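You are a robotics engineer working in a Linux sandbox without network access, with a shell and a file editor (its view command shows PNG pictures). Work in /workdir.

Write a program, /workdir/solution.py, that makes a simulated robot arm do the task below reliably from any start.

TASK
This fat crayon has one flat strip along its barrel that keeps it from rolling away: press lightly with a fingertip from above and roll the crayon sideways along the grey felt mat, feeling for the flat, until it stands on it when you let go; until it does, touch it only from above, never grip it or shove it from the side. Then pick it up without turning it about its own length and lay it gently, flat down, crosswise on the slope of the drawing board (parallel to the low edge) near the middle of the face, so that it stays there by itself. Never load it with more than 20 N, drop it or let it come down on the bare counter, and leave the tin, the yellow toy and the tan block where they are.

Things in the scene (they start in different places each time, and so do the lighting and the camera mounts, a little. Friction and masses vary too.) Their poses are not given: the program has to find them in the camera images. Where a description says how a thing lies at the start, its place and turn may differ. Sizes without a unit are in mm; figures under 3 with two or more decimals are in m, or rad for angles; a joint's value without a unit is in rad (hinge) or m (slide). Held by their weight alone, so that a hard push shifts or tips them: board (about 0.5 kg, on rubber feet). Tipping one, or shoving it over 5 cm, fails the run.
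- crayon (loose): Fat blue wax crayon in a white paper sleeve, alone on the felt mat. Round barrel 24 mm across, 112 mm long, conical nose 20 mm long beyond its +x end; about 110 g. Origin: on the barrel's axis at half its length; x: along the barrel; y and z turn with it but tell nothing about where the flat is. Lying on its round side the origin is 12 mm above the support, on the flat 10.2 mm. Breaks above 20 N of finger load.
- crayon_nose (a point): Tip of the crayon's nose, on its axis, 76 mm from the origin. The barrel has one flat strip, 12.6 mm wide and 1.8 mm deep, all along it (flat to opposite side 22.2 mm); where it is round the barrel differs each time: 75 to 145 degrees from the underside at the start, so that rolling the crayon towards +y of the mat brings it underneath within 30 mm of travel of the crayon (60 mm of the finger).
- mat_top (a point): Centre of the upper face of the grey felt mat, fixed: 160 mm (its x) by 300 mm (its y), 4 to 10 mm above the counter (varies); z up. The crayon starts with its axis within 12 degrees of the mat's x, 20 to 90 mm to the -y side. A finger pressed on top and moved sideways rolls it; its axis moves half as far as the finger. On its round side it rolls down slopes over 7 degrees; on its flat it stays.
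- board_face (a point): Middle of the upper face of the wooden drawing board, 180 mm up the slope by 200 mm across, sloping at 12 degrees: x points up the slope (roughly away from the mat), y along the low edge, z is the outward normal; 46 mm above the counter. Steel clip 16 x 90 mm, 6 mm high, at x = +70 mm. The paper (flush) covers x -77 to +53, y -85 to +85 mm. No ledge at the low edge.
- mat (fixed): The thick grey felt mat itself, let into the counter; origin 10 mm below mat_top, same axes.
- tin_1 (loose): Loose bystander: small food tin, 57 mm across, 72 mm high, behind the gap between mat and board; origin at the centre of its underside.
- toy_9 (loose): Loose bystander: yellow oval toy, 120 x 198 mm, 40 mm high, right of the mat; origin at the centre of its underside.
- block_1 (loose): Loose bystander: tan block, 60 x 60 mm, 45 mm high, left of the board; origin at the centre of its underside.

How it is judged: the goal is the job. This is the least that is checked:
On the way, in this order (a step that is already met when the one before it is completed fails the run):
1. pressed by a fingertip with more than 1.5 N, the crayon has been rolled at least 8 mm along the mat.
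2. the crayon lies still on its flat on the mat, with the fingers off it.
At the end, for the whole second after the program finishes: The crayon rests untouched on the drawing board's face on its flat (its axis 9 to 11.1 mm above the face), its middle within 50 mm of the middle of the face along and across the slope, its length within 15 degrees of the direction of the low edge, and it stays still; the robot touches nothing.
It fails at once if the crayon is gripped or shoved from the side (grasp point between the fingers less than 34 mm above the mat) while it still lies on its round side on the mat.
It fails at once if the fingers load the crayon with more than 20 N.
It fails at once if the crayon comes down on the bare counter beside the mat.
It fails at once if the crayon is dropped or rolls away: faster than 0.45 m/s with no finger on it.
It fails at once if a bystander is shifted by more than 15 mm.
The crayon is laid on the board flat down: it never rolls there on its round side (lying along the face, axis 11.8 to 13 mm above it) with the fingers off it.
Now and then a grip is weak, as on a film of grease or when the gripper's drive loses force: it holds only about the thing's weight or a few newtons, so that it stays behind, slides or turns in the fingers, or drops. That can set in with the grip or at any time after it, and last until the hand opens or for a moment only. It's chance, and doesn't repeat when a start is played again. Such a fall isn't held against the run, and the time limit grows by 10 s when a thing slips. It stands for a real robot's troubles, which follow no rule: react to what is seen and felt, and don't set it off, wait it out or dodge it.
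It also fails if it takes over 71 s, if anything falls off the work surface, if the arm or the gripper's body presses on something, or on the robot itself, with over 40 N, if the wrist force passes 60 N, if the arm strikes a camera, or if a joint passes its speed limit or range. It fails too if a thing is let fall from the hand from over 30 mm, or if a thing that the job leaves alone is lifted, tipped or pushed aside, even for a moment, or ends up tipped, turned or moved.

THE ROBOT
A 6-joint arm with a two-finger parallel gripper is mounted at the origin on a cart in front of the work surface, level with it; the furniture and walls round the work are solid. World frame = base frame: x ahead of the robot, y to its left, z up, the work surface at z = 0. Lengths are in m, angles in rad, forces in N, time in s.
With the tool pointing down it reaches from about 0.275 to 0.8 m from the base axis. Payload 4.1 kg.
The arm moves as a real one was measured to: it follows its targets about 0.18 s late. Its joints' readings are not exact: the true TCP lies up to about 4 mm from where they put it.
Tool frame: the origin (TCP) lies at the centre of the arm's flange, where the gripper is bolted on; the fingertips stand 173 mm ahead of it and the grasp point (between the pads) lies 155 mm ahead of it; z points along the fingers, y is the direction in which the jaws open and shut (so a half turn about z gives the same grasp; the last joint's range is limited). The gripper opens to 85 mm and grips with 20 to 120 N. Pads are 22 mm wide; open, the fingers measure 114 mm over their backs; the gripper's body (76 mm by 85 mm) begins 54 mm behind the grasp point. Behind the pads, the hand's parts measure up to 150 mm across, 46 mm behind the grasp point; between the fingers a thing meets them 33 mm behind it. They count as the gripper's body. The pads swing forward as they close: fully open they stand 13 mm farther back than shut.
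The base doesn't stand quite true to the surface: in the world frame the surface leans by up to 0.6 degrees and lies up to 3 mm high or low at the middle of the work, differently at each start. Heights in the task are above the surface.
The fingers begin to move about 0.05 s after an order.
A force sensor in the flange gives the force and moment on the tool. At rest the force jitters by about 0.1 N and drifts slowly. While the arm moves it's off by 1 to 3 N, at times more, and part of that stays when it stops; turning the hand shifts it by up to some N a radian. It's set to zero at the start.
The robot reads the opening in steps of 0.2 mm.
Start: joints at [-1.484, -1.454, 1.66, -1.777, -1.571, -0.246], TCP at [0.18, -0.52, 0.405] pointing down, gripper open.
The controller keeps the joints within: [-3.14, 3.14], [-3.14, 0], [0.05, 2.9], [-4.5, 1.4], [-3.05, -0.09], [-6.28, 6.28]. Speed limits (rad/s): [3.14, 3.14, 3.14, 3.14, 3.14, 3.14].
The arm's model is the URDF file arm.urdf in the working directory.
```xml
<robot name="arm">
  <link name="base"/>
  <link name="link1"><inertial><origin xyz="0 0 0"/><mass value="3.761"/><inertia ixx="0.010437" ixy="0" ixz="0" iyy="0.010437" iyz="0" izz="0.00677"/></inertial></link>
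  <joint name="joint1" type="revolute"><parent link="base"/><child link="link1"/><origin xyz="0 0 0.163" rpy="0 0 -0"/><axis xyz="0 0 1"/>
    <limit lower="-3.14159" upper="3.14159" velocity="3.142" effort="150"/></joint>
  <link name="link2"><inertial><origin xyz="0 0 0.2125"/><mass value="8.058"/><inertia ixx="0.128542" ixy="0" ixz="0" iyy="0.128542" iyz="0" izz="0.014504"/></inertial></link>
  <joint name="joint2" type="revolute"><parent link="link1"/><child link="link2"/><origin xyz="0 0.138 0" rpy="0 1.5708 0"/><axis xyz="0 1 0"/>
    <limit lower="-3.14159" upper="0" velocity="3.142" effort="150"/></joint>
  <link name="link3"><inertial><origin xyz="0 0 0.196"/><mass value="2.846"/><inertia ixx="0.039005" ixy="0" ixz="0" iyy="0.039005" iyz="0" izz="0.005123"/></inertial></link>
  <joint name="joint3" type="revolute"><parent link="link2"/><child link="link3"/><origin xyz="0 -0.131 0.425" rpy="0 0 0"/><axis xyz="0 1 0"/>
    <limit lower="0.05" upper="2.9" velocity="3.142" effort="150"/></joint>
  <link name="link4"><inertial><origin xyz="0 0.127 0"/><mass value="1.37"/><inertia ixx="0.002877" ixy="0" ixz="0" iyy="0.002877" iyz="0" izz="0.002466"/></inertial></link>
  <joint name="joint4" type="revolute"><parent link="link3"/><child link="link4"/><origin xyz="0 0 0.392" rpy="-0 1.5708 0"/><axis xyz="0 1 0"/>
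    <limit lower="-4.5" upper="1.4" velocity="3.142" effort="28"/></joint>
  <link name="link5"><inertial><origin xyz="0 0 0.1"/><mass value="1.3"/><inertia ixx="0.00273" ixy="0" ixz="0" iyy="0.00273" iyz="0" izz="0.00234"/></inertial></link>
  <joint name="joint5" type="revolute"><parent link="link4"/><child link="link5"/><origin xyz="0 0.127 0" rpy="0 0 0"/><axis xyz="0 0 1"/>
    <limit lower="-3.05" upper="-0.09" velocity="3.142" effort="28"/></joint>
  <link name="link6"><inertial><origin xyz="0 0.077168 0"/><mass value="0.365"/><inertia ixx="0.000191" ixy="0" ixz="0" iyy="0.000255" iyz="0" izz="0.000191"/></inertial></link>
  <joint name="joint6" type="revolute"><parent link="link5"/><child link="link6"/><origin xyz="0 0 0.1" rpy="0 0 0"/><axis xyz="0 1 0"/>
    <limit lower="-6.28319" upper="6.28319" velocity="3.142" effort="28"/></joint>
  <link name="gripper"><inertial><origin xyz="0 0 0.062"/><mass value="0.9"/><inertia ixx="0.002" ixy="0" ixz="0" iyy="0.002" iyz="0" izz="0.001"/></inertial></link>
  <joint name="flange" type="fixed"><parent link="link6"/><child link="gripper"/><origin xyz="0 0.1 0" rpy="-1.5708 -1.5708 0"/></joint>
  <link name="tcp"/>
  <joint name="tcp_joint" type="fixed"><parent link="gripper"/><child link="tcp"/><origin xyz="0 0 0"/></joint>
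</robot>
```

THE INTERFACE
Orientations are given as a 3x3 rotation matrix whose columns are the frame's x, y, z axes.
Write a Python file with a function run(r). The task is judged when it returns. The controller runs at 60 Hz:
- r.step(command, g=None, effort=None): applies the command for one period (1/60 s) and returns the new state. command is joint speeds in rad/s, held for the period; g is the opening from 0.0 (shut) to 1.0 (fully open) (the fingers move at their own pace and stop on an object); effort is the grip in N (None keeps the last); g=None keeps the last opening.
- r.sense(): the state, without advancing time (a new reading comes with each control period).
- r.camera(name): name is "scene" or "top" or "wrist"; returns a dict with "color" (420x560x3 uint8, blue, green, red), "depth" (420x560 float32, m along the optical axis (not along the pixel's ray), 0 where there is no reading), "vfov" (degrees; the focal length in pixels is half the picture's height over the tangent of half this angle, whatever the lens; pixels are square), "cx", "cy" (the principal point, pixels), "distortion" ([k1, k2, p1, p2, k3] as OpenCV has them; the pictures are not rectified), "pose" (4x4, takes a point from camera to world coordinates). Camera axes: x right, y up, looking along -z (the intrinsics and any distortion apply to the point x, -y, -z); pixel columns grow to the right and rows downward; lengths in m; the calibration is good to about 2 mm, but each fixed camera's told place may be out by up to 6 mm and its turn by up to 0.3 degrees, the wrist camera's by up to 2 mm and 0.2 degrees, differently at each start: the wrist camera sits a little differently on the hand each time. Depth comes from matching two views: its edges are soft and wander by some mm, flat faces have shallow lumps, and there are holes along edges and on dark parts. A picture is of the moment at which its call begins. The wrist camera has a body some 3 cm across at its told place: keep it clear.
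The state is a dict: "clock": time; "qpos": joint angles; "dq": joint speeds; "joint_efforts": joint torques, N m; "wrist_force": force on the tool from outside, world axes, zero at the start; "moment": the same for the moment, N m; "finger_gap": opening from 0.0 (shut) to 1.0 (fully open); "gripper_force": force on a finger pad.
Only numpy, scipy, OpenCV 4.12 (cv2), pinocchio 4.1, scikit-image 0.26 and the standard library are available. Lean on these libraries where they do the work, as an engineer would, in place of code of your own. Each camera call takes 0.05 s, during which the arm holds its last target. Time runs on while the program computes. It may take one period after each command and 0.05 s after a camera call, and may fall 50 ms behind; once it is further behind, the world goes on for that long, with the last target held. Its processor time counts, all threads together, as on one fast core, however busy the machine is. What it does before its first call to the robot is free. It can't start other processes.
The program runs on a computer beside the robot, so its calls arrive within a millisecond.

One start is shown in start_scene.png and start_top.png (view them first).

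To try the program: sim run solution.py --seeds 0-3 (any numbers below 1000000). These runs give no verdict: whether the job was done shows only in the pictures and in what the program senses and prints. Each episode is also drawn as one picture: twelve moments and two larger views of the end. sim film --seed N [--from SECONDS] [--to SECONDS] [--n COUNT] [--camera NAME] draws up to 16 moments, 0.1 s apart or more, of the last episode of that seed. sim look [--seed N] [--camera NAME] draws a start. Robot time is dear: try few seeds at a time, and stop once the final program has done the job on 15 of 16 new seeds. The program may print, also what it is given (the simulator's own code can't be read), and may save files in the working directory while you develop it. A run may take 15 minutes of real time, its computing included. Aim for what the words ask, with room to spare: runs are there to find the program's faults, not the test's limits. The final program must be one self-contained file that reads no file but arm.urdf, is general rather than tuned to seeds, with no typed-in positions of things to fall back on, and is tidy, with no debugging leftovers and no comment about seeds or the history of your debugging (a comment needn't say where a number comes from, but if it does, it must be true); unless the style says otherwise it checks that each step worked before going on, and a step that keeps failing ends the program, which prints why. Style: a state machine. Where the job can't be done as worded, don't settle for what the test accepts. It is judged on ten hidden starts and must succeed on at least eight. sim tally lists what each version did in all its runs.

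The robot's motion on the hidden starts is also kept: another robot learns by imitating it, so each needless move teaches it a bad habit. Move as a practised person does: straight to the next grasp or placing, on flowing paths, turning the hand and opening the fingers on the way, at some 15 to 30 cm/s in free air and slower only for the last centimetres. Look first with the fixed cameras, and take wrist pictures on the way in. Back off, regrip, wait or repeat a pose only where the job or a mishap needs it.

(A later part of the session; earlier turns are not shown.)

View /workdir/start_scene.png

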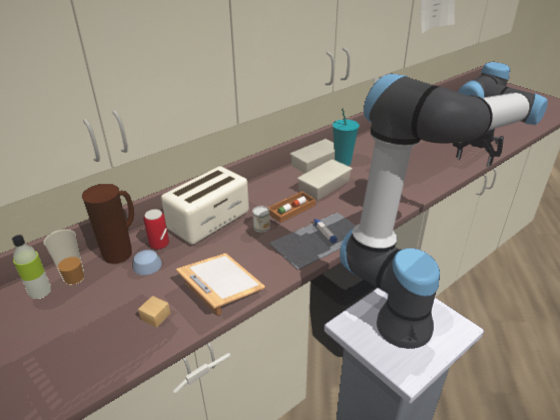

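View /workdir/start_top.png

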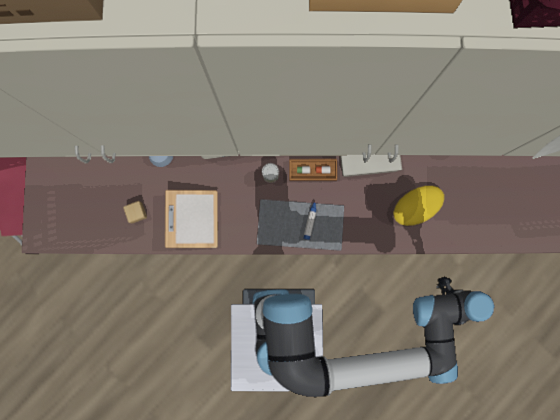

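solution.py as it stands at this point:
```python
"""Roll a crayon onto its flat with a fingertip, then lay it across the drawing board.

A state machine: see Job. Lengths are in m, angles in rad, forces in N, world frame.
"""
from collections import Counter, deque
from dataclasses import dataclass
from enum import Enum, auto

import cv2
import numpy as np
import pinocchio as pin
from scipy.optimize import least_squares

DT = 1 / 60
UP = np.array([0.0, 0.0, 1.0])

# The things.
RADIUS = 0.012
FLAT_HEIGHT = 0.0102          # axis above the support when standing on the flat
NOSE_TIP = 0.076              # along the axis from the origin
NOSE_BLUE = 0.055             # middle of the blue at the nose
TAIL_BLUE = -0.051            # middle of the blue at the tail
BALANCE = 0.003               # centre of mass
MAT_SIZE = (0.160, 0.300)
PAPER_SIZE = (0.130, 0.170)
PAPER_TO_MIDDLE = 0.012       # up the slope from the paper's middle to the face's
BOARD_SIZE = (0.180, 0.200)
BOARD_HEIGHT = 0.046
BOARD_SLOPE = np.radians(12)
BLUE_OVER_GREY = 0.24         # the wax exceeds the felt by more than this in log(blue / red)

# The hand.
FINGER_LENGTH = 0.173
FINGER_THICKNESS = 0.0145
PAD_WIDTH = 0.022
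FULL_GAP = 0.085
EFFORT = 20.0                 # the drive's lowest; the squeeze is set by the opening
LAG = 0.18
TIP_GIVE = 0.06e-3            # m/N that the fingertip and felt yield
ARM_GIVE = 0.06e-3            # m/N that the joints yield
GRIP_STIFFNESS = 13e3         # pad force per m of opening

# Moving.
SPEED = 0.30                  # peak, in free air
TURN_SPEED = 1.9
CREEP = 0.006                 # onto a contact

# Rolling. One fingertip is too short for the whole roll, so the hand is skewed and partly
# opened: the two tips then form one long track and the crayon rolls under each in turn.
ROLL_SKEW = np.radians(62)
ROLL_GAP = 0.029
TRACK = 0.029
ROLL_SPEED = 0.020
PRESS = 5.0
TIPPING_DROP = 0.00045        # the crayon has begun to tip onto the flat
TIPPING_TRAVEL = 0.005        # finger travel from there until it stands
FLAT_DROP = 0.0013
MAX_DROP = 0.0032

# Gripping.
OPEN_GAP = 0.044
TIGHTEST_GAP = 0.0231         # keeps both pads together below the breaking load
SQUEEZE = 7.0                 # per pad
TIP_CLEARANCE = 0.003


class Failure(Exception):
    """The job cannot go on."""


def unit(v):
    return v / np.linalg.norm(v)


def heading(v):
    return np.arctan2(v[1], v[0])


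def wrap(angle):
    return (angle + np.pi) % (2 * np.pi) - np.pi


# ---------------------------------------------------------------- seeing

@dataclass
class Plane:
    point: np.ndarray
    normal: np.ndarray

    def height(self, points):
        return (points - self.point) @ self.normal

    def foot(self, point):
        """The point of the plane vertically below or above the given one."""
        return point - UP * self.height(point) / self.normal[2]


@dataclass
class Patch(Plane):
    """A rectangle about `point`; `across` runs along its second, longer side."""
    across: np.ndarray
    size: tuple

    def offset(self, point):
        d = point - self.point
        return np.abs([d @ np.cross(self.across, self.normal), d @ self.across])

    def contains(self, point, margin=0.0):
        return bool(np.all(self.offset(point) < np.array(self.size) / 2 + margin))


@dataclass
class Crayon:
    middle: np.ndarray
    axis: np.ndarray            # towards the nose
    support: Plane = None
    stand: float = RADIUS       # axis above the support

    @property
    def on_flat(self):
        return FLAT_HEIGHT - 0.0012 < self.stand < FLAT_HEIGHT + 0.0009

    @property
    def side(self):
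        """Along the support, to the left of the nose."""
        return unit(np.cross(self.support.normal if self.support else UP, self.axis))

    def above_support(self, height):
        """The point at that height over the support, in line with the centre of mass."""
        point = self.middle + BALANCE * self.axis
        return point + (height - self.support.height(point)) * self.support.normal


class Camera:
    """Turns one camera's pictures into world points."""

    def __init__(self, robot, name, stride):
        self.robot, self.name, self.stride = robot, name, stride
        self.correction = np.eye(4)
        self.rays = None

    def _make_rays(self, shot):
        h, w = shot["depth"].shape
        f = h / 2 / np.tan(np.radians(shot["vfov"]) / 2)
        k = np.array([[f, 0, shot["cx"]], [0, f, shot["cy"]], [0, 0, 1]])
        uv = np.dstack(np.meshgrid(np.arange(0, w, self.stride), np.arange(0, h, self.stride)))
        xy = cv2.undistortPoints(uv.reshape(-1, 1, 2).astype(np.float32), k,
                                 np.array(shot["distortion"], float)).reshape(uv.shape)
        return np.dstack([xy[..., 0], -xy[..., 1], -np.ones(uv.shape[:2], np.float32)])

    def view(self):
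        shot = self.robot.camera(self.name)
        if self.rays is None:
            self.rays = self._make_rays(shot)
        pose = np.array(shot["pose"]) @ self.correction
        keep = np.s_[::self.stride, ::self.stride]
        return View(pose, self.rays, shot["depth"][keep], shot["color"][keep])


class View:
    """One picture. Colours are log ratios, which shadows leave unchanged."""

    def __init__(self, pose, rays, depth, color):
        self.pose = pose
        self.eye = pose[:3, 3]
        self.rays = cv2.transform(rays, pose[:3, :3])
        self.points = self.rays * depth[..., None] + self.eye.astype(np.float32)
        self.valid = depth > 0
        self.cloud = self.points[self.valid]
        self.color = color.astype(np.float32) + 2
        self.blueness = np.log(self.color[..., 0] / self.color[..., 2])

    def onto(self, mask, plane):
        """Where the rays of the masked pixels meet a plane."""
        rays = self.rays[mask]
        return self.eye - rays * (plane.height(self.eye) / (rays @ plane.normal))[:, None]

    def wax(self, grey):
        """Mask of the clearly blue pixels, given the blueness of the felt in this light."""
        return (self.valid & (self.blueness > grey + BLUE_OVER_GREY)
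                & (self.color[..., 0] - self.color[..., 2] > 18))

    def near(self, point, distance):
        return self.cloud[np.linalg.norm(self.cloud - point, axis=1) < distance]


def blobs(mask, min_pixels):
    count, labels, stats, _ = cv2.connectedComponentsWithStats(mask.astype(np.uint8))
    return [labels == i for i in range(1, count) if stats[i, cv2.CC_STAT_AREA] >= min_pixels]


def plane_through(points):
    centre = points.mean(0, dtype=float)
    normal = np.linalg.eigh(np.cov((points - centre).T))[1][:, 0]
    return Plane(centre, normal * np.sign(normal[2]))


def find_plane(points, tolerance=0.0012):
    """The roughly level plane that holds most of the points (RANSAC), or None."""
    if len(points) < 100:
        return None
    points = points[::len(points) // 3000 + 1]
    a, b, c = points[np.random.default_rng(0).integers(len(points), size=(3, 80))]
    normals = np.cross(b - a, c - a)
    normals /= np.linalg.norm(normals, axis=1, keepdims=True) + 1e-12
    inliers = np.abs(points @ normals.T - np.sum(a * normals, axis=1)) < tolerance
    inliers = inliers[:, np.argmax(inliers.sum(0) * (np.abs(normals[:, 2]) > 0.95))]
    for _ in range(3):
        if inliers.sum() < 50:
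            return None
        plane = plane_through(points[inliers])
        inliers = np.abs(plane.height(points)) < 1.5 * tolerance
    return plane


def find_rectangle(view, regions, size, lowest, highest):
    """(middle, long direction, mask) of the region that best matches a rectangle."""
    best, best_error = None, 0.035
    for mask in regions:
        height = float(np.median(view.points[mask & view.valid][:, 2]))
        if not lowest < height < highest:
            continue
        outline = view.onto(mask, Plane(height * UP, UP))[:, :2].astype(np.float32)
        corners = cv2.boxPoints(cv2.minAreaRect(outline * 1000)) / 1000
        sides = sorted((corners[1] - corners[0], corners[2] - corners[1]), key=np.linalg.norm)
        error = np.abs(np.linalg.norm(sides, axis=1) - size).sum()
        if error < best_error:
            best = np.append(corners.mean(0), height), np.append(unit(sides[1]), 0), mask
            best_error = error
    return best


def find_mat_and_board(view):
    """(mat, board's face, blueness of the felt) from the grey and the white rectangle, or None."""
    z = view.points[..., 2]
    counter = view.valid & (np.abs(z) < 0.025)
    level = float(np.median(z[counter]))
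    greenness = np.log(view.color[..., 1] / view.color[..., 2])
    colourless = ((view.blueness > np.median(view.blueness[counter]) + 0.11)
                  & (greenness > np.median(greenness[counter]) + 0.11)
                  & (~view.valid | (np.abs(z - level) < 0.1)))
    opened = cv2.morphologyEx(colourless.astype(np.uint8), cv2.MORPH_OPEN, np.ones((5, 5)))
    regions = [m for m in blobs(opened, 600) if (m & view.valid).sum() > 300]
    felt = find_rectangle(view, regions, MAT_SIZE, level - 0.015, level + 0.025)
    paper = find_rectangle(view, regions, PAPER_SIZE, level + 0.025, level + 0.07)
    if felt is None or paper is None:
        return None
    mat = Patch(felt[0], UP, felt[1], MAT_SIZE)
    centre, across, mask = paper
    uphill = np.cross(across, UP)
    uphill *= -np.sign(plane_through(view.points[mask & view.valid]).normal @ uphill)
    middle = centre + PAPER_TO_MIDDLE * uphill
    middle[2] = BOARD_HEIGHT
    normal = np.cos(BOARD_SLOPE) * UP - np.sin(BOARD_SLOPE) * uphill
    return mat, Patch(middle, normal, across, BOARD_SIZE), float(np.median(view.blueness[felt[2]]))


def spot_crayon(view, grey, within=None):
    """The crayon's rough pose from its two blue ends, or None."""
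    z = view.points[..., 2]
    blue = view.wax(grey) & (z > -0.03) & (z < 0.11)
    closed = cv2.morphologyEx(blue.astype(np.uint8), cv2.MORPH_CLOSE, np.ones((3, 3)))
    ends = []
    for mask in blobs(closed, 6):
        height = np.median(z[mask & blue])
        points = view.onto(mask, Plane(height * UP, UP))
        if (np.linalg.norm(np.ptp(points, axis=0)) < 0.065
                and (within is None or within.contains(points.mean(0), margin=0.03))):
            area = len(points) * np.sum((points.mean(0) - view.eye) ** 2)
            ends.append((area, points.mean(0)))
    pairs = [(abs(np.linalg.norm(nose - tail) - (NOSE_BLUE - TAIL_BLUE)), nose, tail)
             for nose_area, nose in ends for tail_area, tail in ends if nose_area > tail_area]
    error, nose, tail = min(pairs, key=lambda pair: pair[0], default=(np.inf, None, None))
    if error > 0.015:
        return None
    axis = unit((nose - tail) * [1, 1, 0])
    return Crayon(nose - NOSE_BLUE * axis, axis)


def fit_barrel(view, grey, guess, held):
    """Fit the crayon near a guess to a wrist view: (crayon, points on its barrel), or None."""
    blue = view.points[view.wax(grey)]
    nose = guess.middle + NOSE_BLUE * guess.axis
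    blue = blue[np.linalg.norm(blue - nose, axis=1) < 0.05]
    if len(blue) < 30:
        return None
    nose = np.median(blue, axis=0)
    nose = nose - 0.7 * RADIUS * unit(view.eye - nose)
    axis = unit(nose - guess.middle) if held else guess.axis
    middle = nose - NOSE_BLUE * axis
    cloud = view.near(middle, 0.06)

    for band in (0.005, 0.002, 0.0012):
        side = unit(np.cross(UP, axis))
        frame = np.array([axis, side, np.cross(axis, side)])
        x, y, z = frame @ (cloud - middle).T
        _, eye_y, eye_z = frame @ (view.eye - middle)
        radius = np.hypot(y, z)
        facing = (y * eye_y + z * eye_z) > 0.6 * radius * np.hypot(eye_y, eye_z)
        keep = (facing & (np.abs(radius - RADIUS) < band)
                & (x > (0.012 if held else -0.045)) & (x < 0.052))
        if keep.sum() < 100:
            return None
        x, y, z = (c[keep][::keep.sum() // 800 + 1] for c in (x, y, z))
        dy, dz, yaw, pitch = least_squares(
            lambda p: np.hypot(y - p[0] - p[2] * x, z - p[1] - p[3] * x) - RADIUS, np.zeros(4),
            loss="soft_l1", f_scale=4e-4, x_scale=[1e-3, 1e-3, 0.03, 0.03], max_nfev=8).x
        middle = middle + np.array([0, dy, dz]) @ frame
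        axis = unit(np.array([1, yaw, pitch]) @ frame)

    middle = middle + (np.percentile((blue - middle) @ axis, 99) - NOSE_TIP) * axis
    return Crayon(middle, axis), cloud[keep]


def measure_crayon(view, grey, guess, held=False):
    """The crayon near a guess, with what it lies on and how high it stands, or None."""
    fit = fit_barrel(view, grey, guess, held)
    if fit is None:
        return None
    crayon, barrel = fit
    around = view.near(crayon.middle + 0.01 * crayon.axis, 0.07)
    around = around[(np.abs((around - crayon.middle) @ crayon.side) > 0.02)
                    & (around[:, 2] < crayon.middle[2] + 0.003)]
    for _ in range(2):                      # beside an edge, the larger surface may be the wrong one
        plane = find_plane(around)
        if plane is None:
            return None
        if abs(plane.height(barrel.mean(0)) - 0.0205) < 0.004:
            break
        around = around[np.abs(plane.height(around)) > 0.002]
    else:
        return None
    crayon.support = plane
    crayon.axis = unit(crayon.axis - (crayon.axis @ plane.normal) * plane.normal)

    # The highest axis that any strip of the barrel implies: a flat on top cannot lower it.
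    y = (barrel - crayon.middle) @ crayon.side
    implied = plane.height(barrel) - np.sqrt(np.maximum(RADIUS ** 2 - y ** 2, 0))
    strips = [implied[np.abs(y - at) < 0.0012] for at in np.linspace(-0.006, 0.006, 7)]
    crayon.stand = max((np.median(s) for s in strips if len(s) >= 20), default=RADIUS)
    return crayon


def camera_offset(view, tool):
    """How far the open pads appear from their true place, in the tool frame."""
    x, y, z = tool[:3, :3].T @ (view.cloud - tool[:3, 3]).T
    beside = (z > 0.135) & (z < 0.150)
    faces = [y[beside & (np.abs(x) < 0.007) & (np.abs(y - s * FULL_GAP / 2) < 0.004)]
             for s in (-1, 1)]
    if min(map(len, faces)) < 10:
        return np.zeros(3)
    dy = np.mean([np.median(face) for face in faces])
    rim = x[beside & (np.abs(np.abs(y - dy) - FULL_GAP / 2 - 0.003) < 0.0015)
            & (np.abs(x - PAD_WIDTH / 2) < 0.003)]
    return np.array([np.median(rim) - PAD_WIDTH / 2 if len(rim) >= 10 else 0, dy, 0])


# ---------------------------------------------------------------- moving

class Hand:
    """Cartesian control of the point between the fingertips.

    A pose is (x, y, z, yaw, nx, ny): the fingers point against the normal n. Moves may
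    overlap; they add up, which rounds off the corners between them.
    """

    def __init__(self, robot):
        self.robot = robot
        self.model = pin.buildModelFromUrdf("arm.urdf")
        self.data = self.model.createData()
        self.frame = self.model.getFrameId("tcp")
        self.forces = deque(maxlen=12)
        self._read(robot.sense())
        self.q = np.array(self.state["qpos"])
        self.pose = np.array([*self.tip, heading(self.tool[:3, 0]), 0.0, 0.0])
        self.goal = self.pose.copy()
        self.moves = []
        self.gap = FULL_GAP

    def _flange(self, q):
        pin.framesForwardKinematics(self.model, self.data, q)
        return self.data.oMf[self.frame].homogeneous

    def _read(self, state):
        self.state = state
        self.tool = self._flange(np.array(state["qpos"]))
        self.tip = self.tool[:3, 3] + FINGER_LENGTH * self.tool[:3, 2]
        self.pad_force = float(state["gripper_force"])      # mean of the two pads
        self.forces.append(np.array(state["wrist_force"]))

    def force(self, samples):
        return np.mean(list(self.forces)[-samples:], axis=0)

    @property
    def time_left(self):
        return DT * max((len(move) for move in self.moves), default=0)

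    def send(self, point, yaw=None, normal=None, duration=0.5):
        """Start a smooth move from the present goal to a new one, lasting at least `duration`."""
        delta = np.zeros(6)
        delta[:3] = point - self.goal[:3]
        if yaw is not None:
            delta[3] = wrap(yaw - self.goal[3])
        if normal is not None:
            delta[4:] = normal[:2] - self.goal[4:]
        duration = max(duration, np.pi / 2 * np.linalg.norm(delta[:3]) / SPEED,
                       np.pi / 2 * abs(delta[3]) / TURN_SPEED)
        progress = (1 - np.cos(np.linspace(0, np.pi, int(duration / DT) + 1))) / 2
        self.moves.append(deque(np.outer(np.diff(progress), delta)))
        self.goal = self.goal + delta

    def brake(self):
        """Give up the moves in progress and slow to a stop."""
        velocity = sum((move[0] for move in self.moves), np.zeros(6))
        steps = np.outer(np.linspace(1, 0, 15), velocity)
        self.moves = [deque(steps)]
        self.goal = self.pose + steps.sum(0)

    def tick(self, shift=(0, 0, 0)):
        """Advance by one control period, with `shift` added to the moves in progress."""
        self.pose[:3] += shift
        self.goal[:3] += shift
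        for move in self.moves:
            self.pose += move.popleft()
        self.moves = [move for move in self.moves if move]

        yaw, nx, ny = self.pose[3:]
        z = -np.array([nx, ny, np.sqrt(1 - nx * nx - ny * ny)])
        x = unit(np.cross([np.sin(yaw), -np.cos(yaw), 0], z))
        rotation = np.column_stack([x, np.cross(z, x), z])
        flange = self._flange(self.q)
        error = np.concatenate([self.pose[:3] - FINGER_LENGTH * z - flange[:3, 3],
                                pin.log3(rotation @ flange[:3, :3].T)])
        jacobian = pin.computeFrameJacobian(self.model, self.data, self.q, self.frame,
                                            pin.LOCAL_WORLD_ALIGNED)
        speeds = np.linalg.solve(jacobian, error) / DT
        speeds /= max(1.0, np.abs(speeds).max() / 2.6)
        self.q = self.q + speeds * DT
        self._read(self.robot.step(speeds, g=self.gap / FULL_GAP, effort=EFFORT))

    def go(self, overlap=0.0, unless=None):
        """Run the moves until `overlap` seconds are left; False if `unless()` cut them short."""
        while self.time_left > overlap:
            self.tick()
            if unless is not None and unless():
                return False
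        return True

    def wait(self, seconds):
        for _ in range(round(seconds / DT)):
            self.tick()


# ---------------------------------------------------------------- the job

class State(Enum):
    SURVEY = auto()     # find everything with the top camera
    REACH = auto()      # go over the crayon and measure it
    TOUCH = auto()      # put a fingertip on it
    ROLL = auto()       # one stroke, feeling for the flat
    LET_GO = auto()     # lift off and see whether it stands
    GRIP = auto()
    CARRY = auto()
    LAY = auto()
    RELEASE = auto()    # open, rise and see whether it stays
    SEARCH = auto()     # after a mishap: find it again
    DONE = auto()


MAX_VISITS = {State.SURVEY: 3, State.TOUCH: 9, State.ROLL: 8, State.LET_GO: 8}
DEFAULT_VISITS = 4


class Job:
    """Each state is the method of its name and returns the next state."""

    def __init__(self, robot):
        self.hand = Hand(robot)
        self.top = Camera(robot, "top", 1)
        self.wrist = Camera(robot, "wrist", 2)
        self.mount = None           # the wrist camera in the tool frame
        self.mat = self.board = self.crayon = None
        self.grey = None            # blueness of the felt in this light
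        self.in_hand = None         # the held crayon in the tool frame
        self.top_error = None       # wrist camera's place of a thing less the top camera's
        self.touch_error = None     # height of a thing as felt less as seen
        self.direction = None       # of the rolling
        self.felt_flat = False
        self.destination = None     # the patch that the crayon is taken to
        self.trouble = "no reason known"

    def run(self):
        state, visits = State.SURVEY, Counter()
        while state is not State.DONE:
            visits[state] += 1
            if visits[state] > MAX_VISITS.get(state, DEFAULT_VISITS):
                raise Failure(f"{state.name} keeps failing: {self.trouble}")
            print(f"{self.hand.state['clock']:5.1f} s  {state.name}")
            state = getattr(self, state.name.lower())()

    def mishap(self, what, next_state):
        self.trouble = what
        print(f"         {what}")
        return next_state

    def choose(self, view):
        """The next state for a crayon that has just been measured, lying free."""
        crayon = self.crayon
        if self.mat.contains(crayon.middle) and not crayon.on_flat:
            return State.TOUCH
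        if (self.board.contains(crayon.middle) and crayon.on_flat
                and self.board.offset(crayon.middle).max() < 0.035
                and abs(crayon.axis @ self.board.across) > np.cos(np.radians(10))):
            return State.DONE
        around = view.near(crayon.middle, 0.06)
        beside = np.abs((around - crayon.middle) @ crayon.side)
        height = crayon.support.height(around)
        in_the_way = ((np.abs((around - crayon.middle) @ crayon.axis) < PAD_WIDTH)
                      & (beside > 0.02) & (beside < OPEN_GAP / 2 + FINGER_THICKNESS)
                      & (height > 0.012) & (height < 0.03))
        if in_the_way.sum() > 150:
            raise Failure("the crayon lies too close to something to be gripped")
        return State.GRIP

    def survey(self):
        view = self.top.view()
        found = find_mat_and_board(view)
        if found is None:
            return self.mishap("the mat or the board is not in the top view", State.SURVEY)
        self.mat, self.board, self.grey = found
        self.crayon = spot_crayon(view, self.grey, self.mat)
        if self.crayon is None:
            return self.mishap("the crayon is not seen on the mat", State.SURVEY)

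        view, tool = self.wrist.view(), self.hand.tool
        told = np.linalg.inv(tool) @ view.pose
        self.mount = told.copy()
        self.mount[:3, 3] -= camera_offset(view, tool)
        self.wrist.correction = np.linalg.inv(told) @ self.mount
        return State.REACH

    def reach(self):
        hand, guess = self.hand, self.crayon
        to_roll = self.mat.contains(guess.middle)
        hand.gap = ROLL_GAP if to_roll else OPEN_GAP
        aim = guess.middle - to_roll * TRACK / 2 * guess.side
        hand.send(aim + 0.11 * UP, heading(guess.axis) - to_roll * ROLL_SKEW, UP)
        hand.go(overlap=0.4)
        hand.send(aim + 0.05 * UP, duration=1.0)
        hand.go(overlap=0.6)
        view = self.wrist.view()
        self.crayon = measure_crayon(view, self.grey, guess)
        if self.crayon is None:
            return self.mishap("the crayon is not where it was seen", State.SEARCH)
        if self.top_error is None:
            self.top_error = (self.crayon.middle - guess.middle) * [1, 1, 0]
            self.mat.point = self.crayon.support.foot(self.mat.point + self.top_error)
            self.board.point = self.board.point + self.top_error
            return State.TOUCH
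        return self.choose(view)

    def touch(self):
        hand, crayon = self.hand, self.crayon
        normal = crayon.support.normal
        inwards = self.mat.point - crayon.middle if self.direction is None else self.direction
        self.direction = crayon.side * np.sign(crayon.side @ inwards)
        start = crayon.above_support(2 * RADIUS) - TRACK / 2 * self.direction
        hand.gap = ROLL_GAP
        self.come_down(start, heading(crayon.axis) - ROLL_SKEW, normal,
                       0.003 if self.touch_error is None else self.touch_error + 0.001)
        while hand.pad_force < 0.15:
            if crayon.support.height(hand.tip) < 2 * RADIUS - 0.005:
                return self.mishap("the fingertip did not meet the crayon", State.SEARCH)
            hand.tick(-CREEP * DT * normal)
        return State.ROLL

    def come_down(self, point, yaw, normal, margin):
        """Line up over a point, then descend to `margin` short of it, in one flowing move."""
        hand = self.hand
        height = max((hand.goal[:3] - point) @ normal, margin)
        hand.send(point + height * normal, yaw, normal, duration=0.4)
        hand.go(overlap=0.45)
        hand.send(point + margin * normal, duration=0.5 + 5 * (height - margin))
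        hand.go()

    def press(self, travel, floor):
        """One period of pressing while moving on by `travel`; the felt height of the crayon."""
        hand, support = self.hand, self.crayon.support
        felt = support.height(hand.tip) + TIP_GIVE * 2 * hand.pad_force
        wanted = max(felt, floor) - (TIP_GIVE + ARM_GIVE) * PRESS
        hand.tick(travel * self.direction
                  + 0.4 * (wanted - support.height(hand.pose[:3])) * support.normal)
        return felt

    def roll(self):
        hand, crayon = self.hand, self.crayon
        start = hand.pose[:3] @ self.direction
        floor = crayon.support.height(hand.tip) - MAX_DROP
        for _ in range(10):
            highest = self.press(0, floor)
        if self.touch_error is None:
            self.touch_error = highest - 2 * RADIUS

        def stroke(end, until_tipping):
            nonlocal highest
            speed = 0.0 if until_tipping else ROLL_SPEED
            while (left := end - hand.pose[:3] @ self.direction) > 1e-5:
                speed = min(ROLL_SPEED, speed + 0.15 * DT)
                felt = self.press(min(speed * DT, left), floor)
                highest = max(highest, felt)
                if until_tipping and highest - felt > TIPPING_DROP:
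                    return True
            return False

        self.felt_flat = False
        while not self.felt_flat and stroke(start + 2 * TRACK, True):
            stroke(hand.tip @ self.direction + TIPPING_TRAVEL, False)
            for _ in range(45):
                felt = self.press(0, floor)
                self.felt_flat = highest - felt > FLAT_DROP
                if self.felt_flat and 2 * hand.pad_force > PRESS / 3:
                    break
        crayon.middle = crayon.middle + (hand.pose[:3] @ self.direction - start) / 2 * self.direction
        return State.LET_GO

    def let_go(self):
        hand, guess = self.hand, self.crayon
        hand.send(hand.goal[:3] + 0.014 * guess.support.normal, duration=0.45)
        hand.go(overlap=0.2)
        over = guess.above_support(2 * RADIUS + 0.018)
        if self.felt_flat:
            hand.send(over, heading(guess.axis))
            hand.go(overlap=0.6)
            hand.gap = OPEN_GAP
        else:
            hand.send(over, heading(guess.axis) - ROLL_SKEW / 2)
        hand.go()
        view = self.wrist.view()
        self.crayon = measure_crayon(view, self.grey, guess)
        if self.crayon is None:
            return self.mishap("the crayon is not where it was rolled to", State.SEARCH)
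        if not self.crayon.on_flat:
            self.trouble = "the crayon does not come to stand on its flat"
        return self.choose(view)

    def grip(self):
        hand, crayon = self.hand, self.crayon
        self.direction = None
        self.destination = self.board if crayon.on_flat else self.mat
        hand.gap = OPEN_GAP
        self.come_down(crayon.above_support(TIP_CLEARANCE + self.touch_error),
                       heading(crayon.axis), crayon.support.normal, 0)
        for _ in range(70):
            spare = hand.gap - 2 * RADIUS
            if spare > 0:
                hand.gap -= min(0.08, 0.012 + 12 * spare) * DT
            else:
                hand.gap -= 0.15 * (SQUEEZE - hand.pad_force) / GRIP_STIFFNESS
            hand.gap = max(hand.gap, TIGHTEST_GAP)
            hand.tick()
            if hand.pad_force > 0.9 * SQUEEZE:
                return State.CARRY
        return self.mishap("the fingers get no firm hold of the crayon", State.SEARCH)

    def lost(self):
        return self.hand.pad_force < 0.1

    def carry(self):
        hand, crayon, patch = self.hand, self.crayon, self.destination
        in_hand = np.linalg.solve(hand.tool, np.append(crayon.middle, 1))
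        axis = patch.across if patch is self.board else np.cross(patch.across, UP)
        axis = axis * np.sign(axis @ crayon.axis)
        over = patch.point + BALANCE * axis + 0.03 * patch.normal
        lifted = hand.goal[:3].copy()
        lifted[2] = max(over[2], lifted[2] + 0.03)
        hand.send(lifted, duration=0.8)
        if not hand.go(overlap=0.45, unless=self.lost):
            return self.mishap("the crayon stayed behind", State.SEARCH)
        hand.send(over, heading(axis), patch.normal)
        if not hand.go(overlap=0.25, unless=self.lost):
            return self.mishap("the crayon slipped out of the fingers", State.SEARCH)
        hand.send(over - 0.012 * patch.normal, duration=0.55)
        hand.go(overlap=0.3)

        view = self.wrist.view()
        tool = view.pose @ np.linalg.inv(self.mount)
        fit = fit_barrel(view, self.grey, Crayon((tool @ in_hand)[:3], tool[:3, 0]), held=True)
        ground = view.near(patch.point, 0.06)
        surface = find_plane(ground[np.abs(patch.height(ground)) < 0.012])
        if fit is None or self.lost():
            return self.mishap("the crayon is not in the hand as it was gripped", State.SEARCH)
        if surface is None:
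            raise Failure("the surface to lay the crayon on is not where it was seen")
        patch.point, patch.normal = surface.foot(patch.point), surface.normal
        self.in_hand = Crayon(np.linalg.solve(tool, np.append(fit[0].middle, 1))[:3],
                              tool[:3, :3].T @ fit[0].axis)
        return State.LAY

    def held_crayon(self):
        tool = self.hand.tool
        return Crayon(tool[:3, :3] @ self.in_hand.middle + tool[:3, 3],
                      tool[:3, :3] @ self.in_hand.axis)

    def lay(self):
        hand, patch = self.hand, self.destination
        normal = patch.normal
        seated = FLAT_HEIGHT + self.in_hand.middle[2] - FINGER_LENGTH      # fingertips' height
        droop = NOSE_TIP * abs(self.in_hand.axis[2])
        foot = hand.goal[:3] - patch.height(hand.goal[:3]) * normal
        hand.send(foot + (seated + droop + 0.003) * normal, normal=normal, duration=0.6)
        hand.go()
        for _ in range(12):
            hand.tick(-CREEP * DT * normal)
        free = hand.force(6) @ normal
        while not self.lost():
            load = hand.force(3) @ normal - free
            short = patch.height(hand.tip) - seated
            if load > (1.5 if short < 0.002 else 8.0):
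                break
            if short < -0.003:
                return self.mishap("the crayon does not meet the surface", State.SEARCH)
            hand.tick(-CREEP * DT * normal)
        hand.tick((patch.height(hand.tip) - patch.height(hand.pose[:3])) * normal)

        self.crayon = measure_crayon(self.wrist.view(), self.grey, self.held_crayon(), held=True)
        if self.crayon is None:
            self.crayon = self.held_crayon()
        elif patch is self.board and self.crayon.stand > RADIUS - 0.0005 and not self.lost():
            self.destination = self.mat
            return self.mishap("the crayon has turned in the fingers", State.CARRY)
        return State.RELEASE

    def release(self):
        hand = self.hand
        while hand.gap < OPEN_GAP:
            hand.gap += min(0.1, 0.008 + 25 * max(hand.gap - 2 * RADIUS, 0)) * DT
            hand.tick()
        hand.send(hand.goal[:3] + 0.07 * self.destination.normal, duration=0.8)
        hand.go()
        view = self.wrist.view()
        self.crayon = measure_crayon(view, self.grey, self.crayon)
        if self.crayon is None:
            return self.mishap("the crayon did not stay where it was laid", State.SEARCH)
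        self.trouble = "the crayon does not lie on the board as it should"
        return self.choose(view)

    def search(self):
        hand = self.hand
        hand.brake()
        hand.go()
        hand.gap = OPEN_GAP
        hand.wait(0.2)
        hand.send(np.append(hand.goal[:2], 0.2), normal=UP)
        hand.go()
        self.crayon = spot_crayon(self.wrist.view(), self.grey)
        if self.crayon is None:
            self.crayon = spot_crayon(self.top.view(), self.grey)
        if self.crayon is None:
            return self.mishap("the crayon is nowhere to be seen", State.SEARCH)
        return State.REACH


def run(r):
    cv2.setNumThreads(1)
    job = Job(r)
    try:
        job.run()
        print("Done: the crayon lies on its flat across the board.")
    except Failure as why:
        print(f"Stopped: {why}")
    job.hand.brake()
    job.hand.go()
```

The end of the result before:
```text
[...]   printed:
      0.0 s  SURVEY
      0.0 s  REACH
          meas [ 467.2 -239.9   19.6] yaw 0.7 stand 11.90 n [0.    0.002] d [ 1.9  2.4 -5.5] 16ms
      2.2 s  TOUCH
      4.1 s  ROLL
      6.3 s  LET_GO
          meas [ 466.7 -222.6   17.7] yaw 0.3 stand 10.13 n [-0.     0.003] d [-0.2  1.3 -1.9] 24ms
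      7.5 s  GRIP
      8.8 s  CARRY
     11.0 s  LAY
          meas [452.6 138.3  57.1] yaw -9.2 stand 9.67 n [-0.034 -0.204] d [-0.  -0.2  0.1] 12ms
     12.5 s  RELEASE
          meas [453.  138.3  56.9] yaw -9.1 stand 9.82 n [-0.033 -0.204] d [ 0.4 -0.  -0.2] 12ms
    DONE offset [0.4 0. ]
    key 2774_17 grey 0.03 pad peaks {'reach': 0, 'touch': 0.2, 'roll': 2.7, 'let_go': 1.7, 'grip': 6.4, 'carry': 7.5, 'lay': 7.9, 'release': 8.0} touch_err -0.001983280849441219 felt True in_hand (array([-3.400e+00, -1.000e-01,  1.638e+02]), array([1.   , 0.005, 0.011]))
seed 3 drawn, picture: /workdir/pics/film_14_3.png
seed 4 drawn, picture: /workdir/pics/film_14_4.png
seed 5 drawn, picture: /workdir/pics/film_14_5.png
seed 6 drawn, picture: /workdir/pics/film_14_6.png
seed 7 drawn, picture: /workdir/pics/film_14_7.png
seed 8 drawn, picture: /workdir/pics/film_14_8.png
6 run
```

```bash
cd /workdir; cat > prof.py <<'E'
import pickle,glob,cv2,numpy as np,os,sys
img=np.full((1000,1400,3),255,np.uint8);rng=np.random.default_rng(1)
for y in (50,50+90,50+360): img[y,:]=180
img[700,:]=img[700-37,:]=180;img[990]=img[990-240]=img[990-120]=180
for f in sorted(glob.glob('d/run_*'),key=os.path.getmtime)[-int(sys.argv[1]):]:
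    L=pickle.load(open(f,'rb'))['log'];col=[int(x) for x in rng.integers(0,220,3)]
    R=[i for i,l in enumerate(L) if l['tag']=='roll' and i+1<len(L)]
    tip=np.array([L[i+1]['tip'] for i in R]);F=np.array([2*L[i]['gripper_force'] for i in R])
    s=np.linalg.norm(tip[:,:2]-tip[0,:2],axis=1)*1e3;h=tip[:,2]*1e3+.06*F;h-=h[9]
    cv2.polylines(img,[np.c_[20+s*22,50-h*200].astype(np.int32)],False,col)
    cv2.polylines(img,[np.c_[20+s*22,700-F*25].astype(np.int32)],False,col)
    t=np.array([l['clock'] for l in L]);p=np.array([l['tip'] for l in L])
    v=np.linalg.norm(np.diff(p[1:],axis=0),axis=1)/np.diff(t[:-1])
    cv2.polylines(img,[np.c_[t[1:-1]*85,990-v*800].astype(np.int32)],False,col)
    print(f,'stroke %.1f'%s[-1],'F>1.5 until %.1f'%s[10+np.argmax(F[10:]<1.5)],'drop %.2f'%h[-1])
cv2.imwrite('pics/a.png',img)
E
python3 prof.py 8; sim film --seed 7 --from 4 --to 14.5 --n 12 --camera wrist
```

View /workdir/pics/a.png

```text
d/run_2781_-256.pkl stroke 40.7 F>1.5 until 35.3 drop -1.37
d/run_3110_-37.pkl stroke 44.6 F>1.5 until 41.0 drop -1.64
d/run_2722_-229.pkl stroke 31.9 F>1.5 until 28.4 drop -1.00
d/run_2777_-182.pkl stroke 50.9 F>1.5 until 47.0 drop -1.36
d/run_2934_-284.pkl stroke 47.9 F>1.5 until 43.3 drop -1.52
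d/run_3086_-32.pkl stroke 53.9 F>1.5 until 49.7 drop -1.77
d/run_2877_-112.pkl stroke 50.5 F>1.5 until 47.0 drop -0.78
d/run_2774_17.pkl stroke 31.9 F>1.5 until 27.7 drop -1.74
picture: /workdir/pics/part_0_7.png
```

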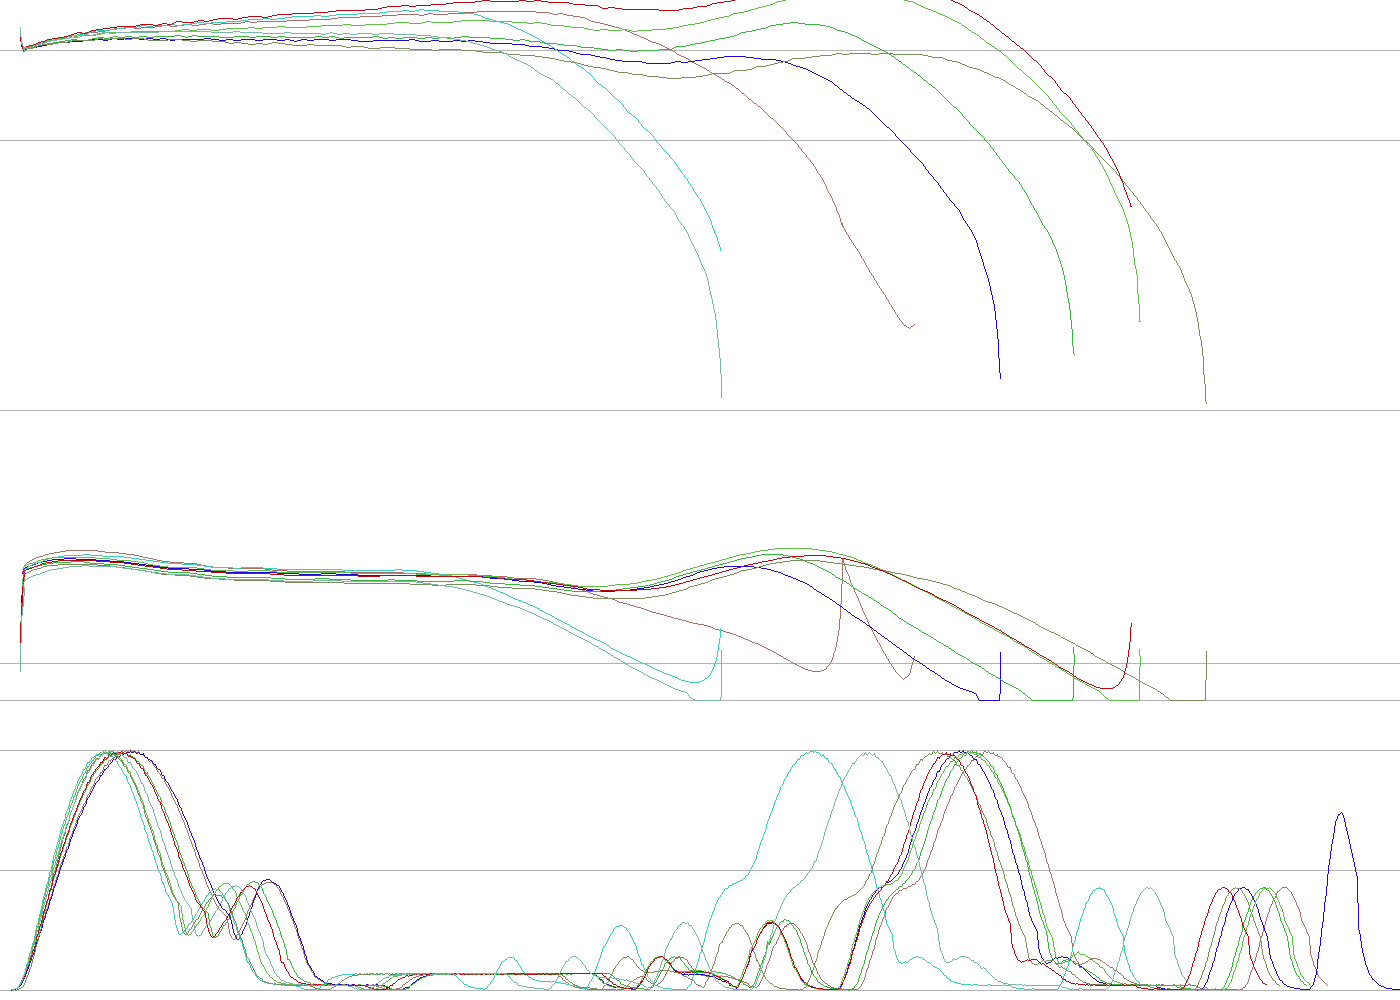

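View /workdir/pics/part_0_7.png

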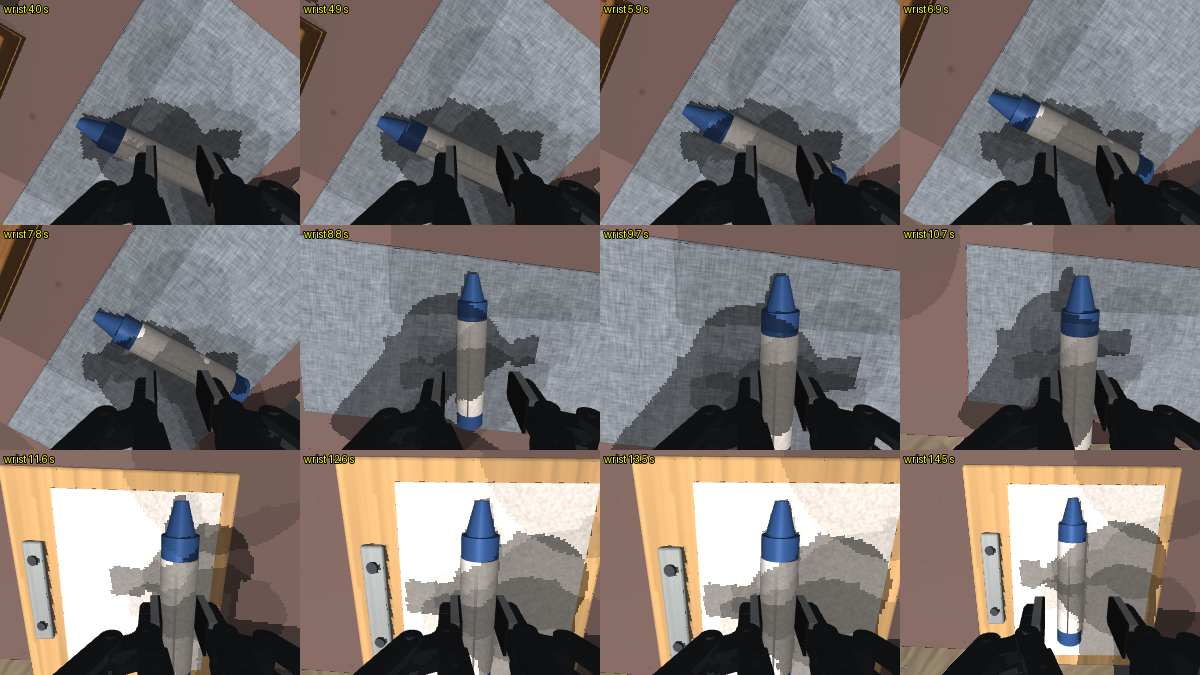

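```bash
cd /workdir; python3 - <<'E'
s=open('solution.py').read()
def rep(a,b):
    global s
    assert s.count(a)==1,(s.count(a),a); s=s.replace(a,b)
def between(a,b,new):
    global s
    i=s.index(a);j=s.index(b,i); s=s[:i]+new+s[j:]
rep("OPEN_GAP = 0.044","OPEN_GAP = 0.038")
rep("TIPPING_TRAVEL = 0.005 ","TIPPING_TRAVEL = 0.006 ")
rep("LAG = 0.18\n","")
rep("FLAT_DROP = 0.0013\nMAX_DROP = 0.0032","FLAT_DROP = 0.0013            # it is down on the flat\nMAX_DROP = 0.0032             # the fingertip follows no lower")
rep("0.003 if self.touch_error is None","0.002 if self.touch_error is None")
rep("2 * RADIUS - 0.005:","2 * RADIUS - 0.007:")
rep('''                if self.felt_flat and 2 * hand.pad_force > PRESS / 3:
''','''                if 2 * hand.pad_force > PRESS * (0.35 if self.felt_flat else 0.8):
''')
rep('''            for _ in range(45):
                felt''','''            for _ in range(8):
                self.press(0, floor)
            for _ in range(45):
                felt''')
rep("hand.go(overlap=0.45, unless","hand.go(overlap=0.4, unless")
between("        around = view.near(crayon.middle, 0.06)\n        beside","    def survey",'''        self.tip_height = TIP_CLEARANCE
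        if not self.mat.contains(crayon.middle, margin=-0.035):
            self.tip_height = max(TIP_CLEARANCE, ground_beside(view, crayon) + 0.0015)
        if self.tip_height > crayon.stand - 0.003:
            raise Failure("the crayon lies too close to something to be gripped")
        return State.GRIP

''')
rep("def camera_offset(",'''def ground_beside(view, crayon):
    """Height over the crayon's support of what lies where the open fingers will come down."""
    around = view.near(crayon.middle, 0.06)
    offset = around - crayon.above_support(0)
    height = crayon.support.height(around)
    level_with = (np.abs(offset @ crayon.axis) < PAD_WIDTH / 2 + 0.002) & (height < 0.04)
    highest = 0.0
    for outwards in (offset @ crayon.side, -offset @ crayon.side):
        under = level_with & (outwards > OPEN_GAP / 2) & (outwards < OPEN_GAP / 2 + FINGER_THICKNESS)
        if under.sum() > 10:
            highest = max(highest, np.percentile(height[under], 80))
    return highest


def camera_offset(''')
rep("crayon.above_support(TIP_CLEARANCE + self.touch_error)","crayon.above_support(self.tip_height + self.touch_error)")
rep("        self.felt_flat = False\n        self.destination","        self.felt_flat = False\n        self.tip_height = None      # of the fingertips over the support, to grip\n        self.vain_searches = 0\n        self.destination")
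between("        view = self.wrist.view()\n        tool = view.pose","    def held_crayon",'''        view = self.wrist.view()
        if self.lost():
            return self.mishap("the crayon slipped out of the fingers", State.SEARCH)
        tool = view.pose @ np.linalg.inv(self.mount)
        fit = fit_barrel(view, self.grey, self.in_hand.moved(tool), held=True)
        if fit is not None:
            self.in_hand = fit[0].moved(np.linalg.inv(tool))
        ground = view.near(patch.point, 0.06)
        surface = find_plane(ground[np.abs(patch.height(ground)) < 0.012])
        if surface is None:
            raise Failure("the surface to lay the crayon on is not where it was seen")
        patch.point, patch.normal = surface.foot(patch.point), surface.normal
        return State.LAY

''')
between("    def held_crayon","    def lay","")
rep("        in_hand = np.linalg.solve(hand.tool, np.append(crayon.middle, 1))\n","        self.in_hand = crayon.moved(np.linalg.inv(hand.tool))\n")
rep('''        self.crayon = measure_crayon(self.wrist.view(), self.grey, self.held_crayon(), held=True)
        if self.crayon is None:
            self.crayon = self.held_crayon()
        elif patch is self.board and self.crayon.stand > RADIUS - 0.0005 and not self.lost():
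''','''        guess = self.in_hand.moved(hand.tool)
        seen = measure_crayon(self.wrist.view(), self.grey, guess, held=True)
        self.crayon = seen or guess
        if seen and seen.stand > TURNED_STAND and patch is self.board and not self.lost():
''')
rep("NOSE_TIP = ","TURNED_STAND = 0.0112         # any higher and it is too far off the flat for the slope\nNOSE_TIP = ")
rep('''    def above_support(''','''    def moved(self, transform):
        return Crayon(transform[:3, :3] @ self.middle + transform[:3, 3],
                      transform[:3, :3] @ self.axis)

    def above_support(''')
between("    def search(self):","def run(r)",'''    def search(self):
        """Look from where the hand is, then from higher up, then with the arm out of the way."""
        hand = self.hand
        hand.brake()
        hand.gap = OPEN_GAP
        hand.go()
        vantage = hand.goal[:3].copy()
        if self.vain_searches == 0:
            ground = self.board if self.board.contains(vantage, margin=0.03) else self.mat
            vantage[2] = max(vantage[2], ground.foot(vantage)[2] + 0.05)
        elif self.vain_searches == 1:
            vantage[2] = 0.17
        else:
            vantage = self.mat.point + 0.2 * unit(self.mat.point - self.board.point)
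            vantage[2] = 0.17
        hand.send(vantage)
        hand.go()

        view = self.wrist.view()
        guess = spot_crayon(view, self.grey)
        if guess is None:
            guess = spot_crayon(self.top.view(), self.grey)
        elif np.linalg.norm((guess.middle - hand.tip)[:2]) < 0.04:
            self.crayon = measure_crayon(view, self.grey, guess)
            if self.crayon is not None and self.crayon.on_flat:
                self.vain_searches = 0
                return self.choose(view)
        if guess is None:
            self.vain_searches += 1
            return self.mishap("the crayon is not in sight", State.SEARCH)
        self.crayon, self.vain_searches = guess, 0
        return State.REACH


''')
rep("MAX_VISITS = {State.SURVEY: 3, State.TOUCH: 9, State.ROLL: 8, State.LET_GO: 8}\nDEFAULT_VISITS = 4","MAX_VISITS = {State.SURVEY: 3, State.TOUCH: 8, State.ROLL: 8, State.LET_GO: 8, State.SEARCH: 7}\nDEFAULT_VISITS = 5")
open('solution.py','w').write(s)
E
cat > fault.py <<'E'

def FAULT(s,g):
    j=s.job;h=j.hand
    if s.tag=='carry' and s.t0 is None:
        p=h.tip
        hit={'stay':True,
             'mat':p[2]>0.04,
             'counter':not j.mat.contains(p,0.005),
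             'board':j.board.contains(p,-0.03),
             'late':j.board.offset(p).max()<0.02}[MODE]
        if hit: s.t0=h.state['clock']; print('      FAULT',MODE,np.round(p,3))
    if s.t0 is not None and h.state['clock']-s.t0<0.5: return max(g,0.027/0.085)
    return g
E
i=10; for m in stay mat counter board; do (cat solution.py devtail.py fault.py; echo "MODE='$m'") > f_$m.py; sim run f_$m.py --seeds $i > out_$m.txt & i=$((i+1)); done; wait; cat out_*.txt
```

```text
seed 13: ran (15.72 s)
  peaks (forces smoothed over 0.04 s; joint_speed as a share of its limit): {'wrist_N': 5.99, 'joint_speed': 0.58}
  printed:
      0.0 s  SURVEY
      0.0 s  REACH
          meas [ 457.6 -215.4   22.8] yaw -15.0 stand 11.74 n [0.001 0.   ] d [-5.  -1.8 -4. ] 19ms
      2.3 s  TOUCH
      4.1 s  ROLL
      7.4 s  LET_GO
          meas [ 464.9 -188.1   21.1] yaw -15.1 stand 10.04 n [-0.001 -0.001] d [ 0.2  0.5 -1.6] 23ms
      8.6 s  GRIP
      9.8 s  CARRY
          FAULT board [0.473 0.073 0.075]
             the crayon slipped out of the fingers
     11.9 s  SEARCH
             the crayon is not in sight
     12.7 s  SEARCH
     13.5 s  REACH
          meas [444.   37.1  13.3] yaw -3.9 stand 10.19 n [ 0.    -0.003] d [-1.9 -2.1 -7.8] 23ms
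    Stopped the crayon lies too close to something to be gripped
    key 3067_-256 grey 0.08 pad peaks {'reach': 0, 'touch': 0.3, 'roll': 3.0, 'let_go': 1.9, 'grip': 6.7, 'carry': 7.6, 'search': 0} touch_err -0.002658893754683856 felt True in_hand (array([-3.000e+00,  1.000e-01,  1.635e+02]), array([1., 0., 0.]))
seed 13 drawn, picture: /workdir/pics/film_15_13.png
1 run
seed 12: ran (14.15 s)
  peaks (forces smoothed over 0.04 s; joint_speed as a share of its limit): {'wrist_N': 6.2, 'joint_speed': 0.58}
  printed:
      0.0 s  SURVEY
      0.0 s  REACH
          meas [ 431.2 -234.6   21. ] yaw -13.5 stand 11.84 n [-0.013  0.005] d [-2.2 -3.9 11.9] 17ms
      2.1 s  TOUCH
      3.9 s  ROLL
      7.2 s  LET_GO
          meas [ 437.1 -207.    19.3] yaw -13.7 stand 10.21 n [-0.013  0.003] d [-0.5  0.9 -1.7] 19ms
      8.4 s  GRIP
      9.6 s  CARRY
          FAULT counter [ 0.448 -0.002  0.075]
             the crayon slipped out of the fingers
     11.2 s  SEARCH
     12.0 s  REACH
          meas [447.1  40.9  13.2] yaw -11.0 stand 10.23 n [-0.011  0.003] d [-0.8  2.8 -8. ] 19ms
    Stopped the crayon lies too close to something to be gripped
    key 2637_-49 grey 0.06 pad peaks {'reach': 0, 'touch': 0.3, 'roll': 3.1, 'let_go': 2.1, 'grip': 6.8, 'carry': 7.6, 'search': 0} touch_err -0.0026381366345069462 felt True in_hand (array([-3.000e+00, -1.000e-01,  1.634e+02]), array([ 1., -0.,  0.]))
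seed 12 drawn, picture: /workdir/pics/film_16_12.png
1 run
seed 11: ran (18.63 s)
  peaks (forces smoothed over 0.04 s; joint_speed as a share of its limit): {'wrist_N': 9.89, 'joint_speed': 0.58}
  printed:
      0.0 s  SURVEY
      0.0 s  REACH
          meas [ 431.9 -244.2   17.1] yaw -15.2 stand 11.75 n [-0.006  0.005] d [8.9 1.8 3.9] 19ms
      2.0 s  TOUCH
      3.4 s  ROLL
      6.9 s  LET_GO
          meas [ 439.1 -215.    15.7] yaw -15.2 stand 10.15 n [-0.007  0.005] d [-0.4  1.4 -1.3] 23ms
      8.1 s  GRIP
      9.3 s  CARRY
          FAULT mat [ 0.442 -0.215  0.041]
             the crayon slipped out of the fingers
      9.9 s  SEARCH
          meas [ 439.3 -210.2   15.8] yaw -15.5 stand 10.15 n [-0.008  0.005] d [-2.4 -1.3 -7.9] 19ms
     10.7 s  GRIP
     12.0 s  CARRY
     14.3 s  LAY
          meas [447.9 151.4  52.7] yaw 1.5 stand 9.68 n [ 0.002 -0.204] d [ 0. -0. -0.] 19ms
     15.8 s  RELEASE
          meas [448.5 151.4  52.4] yaw 1.4 stand 9.78 n [ 0.003 -0.204] d [ 0.6  0.1 -0.3] 20ms
    DONE offset [0.3 0.3]
    key 2654_-16 grey 0.07 pad peaks {'reach': 0, 'touch': 0.2, 'roll': 3.0, 'let_go': 2.0, 'grip': 6.8, 'carry': 7.6, 'search': 0, 'lay': 8.0, 'release': 8.1} touch_err -0.0003959827790643057 felt True in_hand (array([ -3.3,   0.3, 165.3]), array([ 1.   , -0.002,  0.018]))
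seed 11 drawn, picture: /workdir/pics/film_17_11.png
1 run
seed 10: ran (17.87 s)
  peaks (forces smoothed over 0.04 s; joint_speed as a share of its limit): {'wrist_N': 8.2, 'joint_speed': 0.57}
  printed:
      0.0 s  SURVEY
      0.0 s  REACH
          meas [ 431.1 -197.8   21.4] yaw 2.8 stand 11.98 n [-0.    -0.004] d [ 1.3 -4.7 -1.1] 23ms
      2.2 s  TOUCH
      3.5 s  ROLL
      6.2 s  LET_GO
          meas [ 429.1 -176.5   20. ] yaw 2.7 stand 10.23 n [ 0.002 -0.006] d [-0.9 -0.5 -1.5] 18ms
      7.4 s  GRIP
      8.6 s  CARRY
          FAULT stay [ 0.432 -0.176  0.014]
             the crayon stayed behind
      8.7 s  SEARCH
          meas [ 428.7 -176.6   20. ] yaw 2.6 stand 10.23 n [ 0.001 -0.006] d [-2.2 -1.  -7.3] 31ms
      9.4 s  GRIP
     10.6 s  CARRY
     13.6 s  LAY
          meas [435.9 307.9  58. ] yaw -0.1 stand 9.74 n [ 0.006 -0.216] d [0.  0.  0.1] 19ms
     15.1 s  RELEASE
          meas [436.7 308.5  57.6] yaw -0.3 stand 9.75 n [ 0.007 -0.217] d [ 0.8  0.5 -0.4] 15ms
    DONE offset [0.3 0.7]
    key 2976_-174 grey 0.07 pad peaks {'reach': 0, 'touch': 0.2, 'roll': 2.8, 'let_go': 1.8, 'grip': 6.8, 'carry': 7.6, 'search': 0, 'lay': 7.9, 'release': 8.0} touch_err 0.0006314851972217331 felt True in_hand (array([ -3. ,   0.4, 166.2]), array([ 1.   , -0.009,  0.014]))
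seed 10 drawn, picture: /workdir/pics/film_18_10.png
1 run
```

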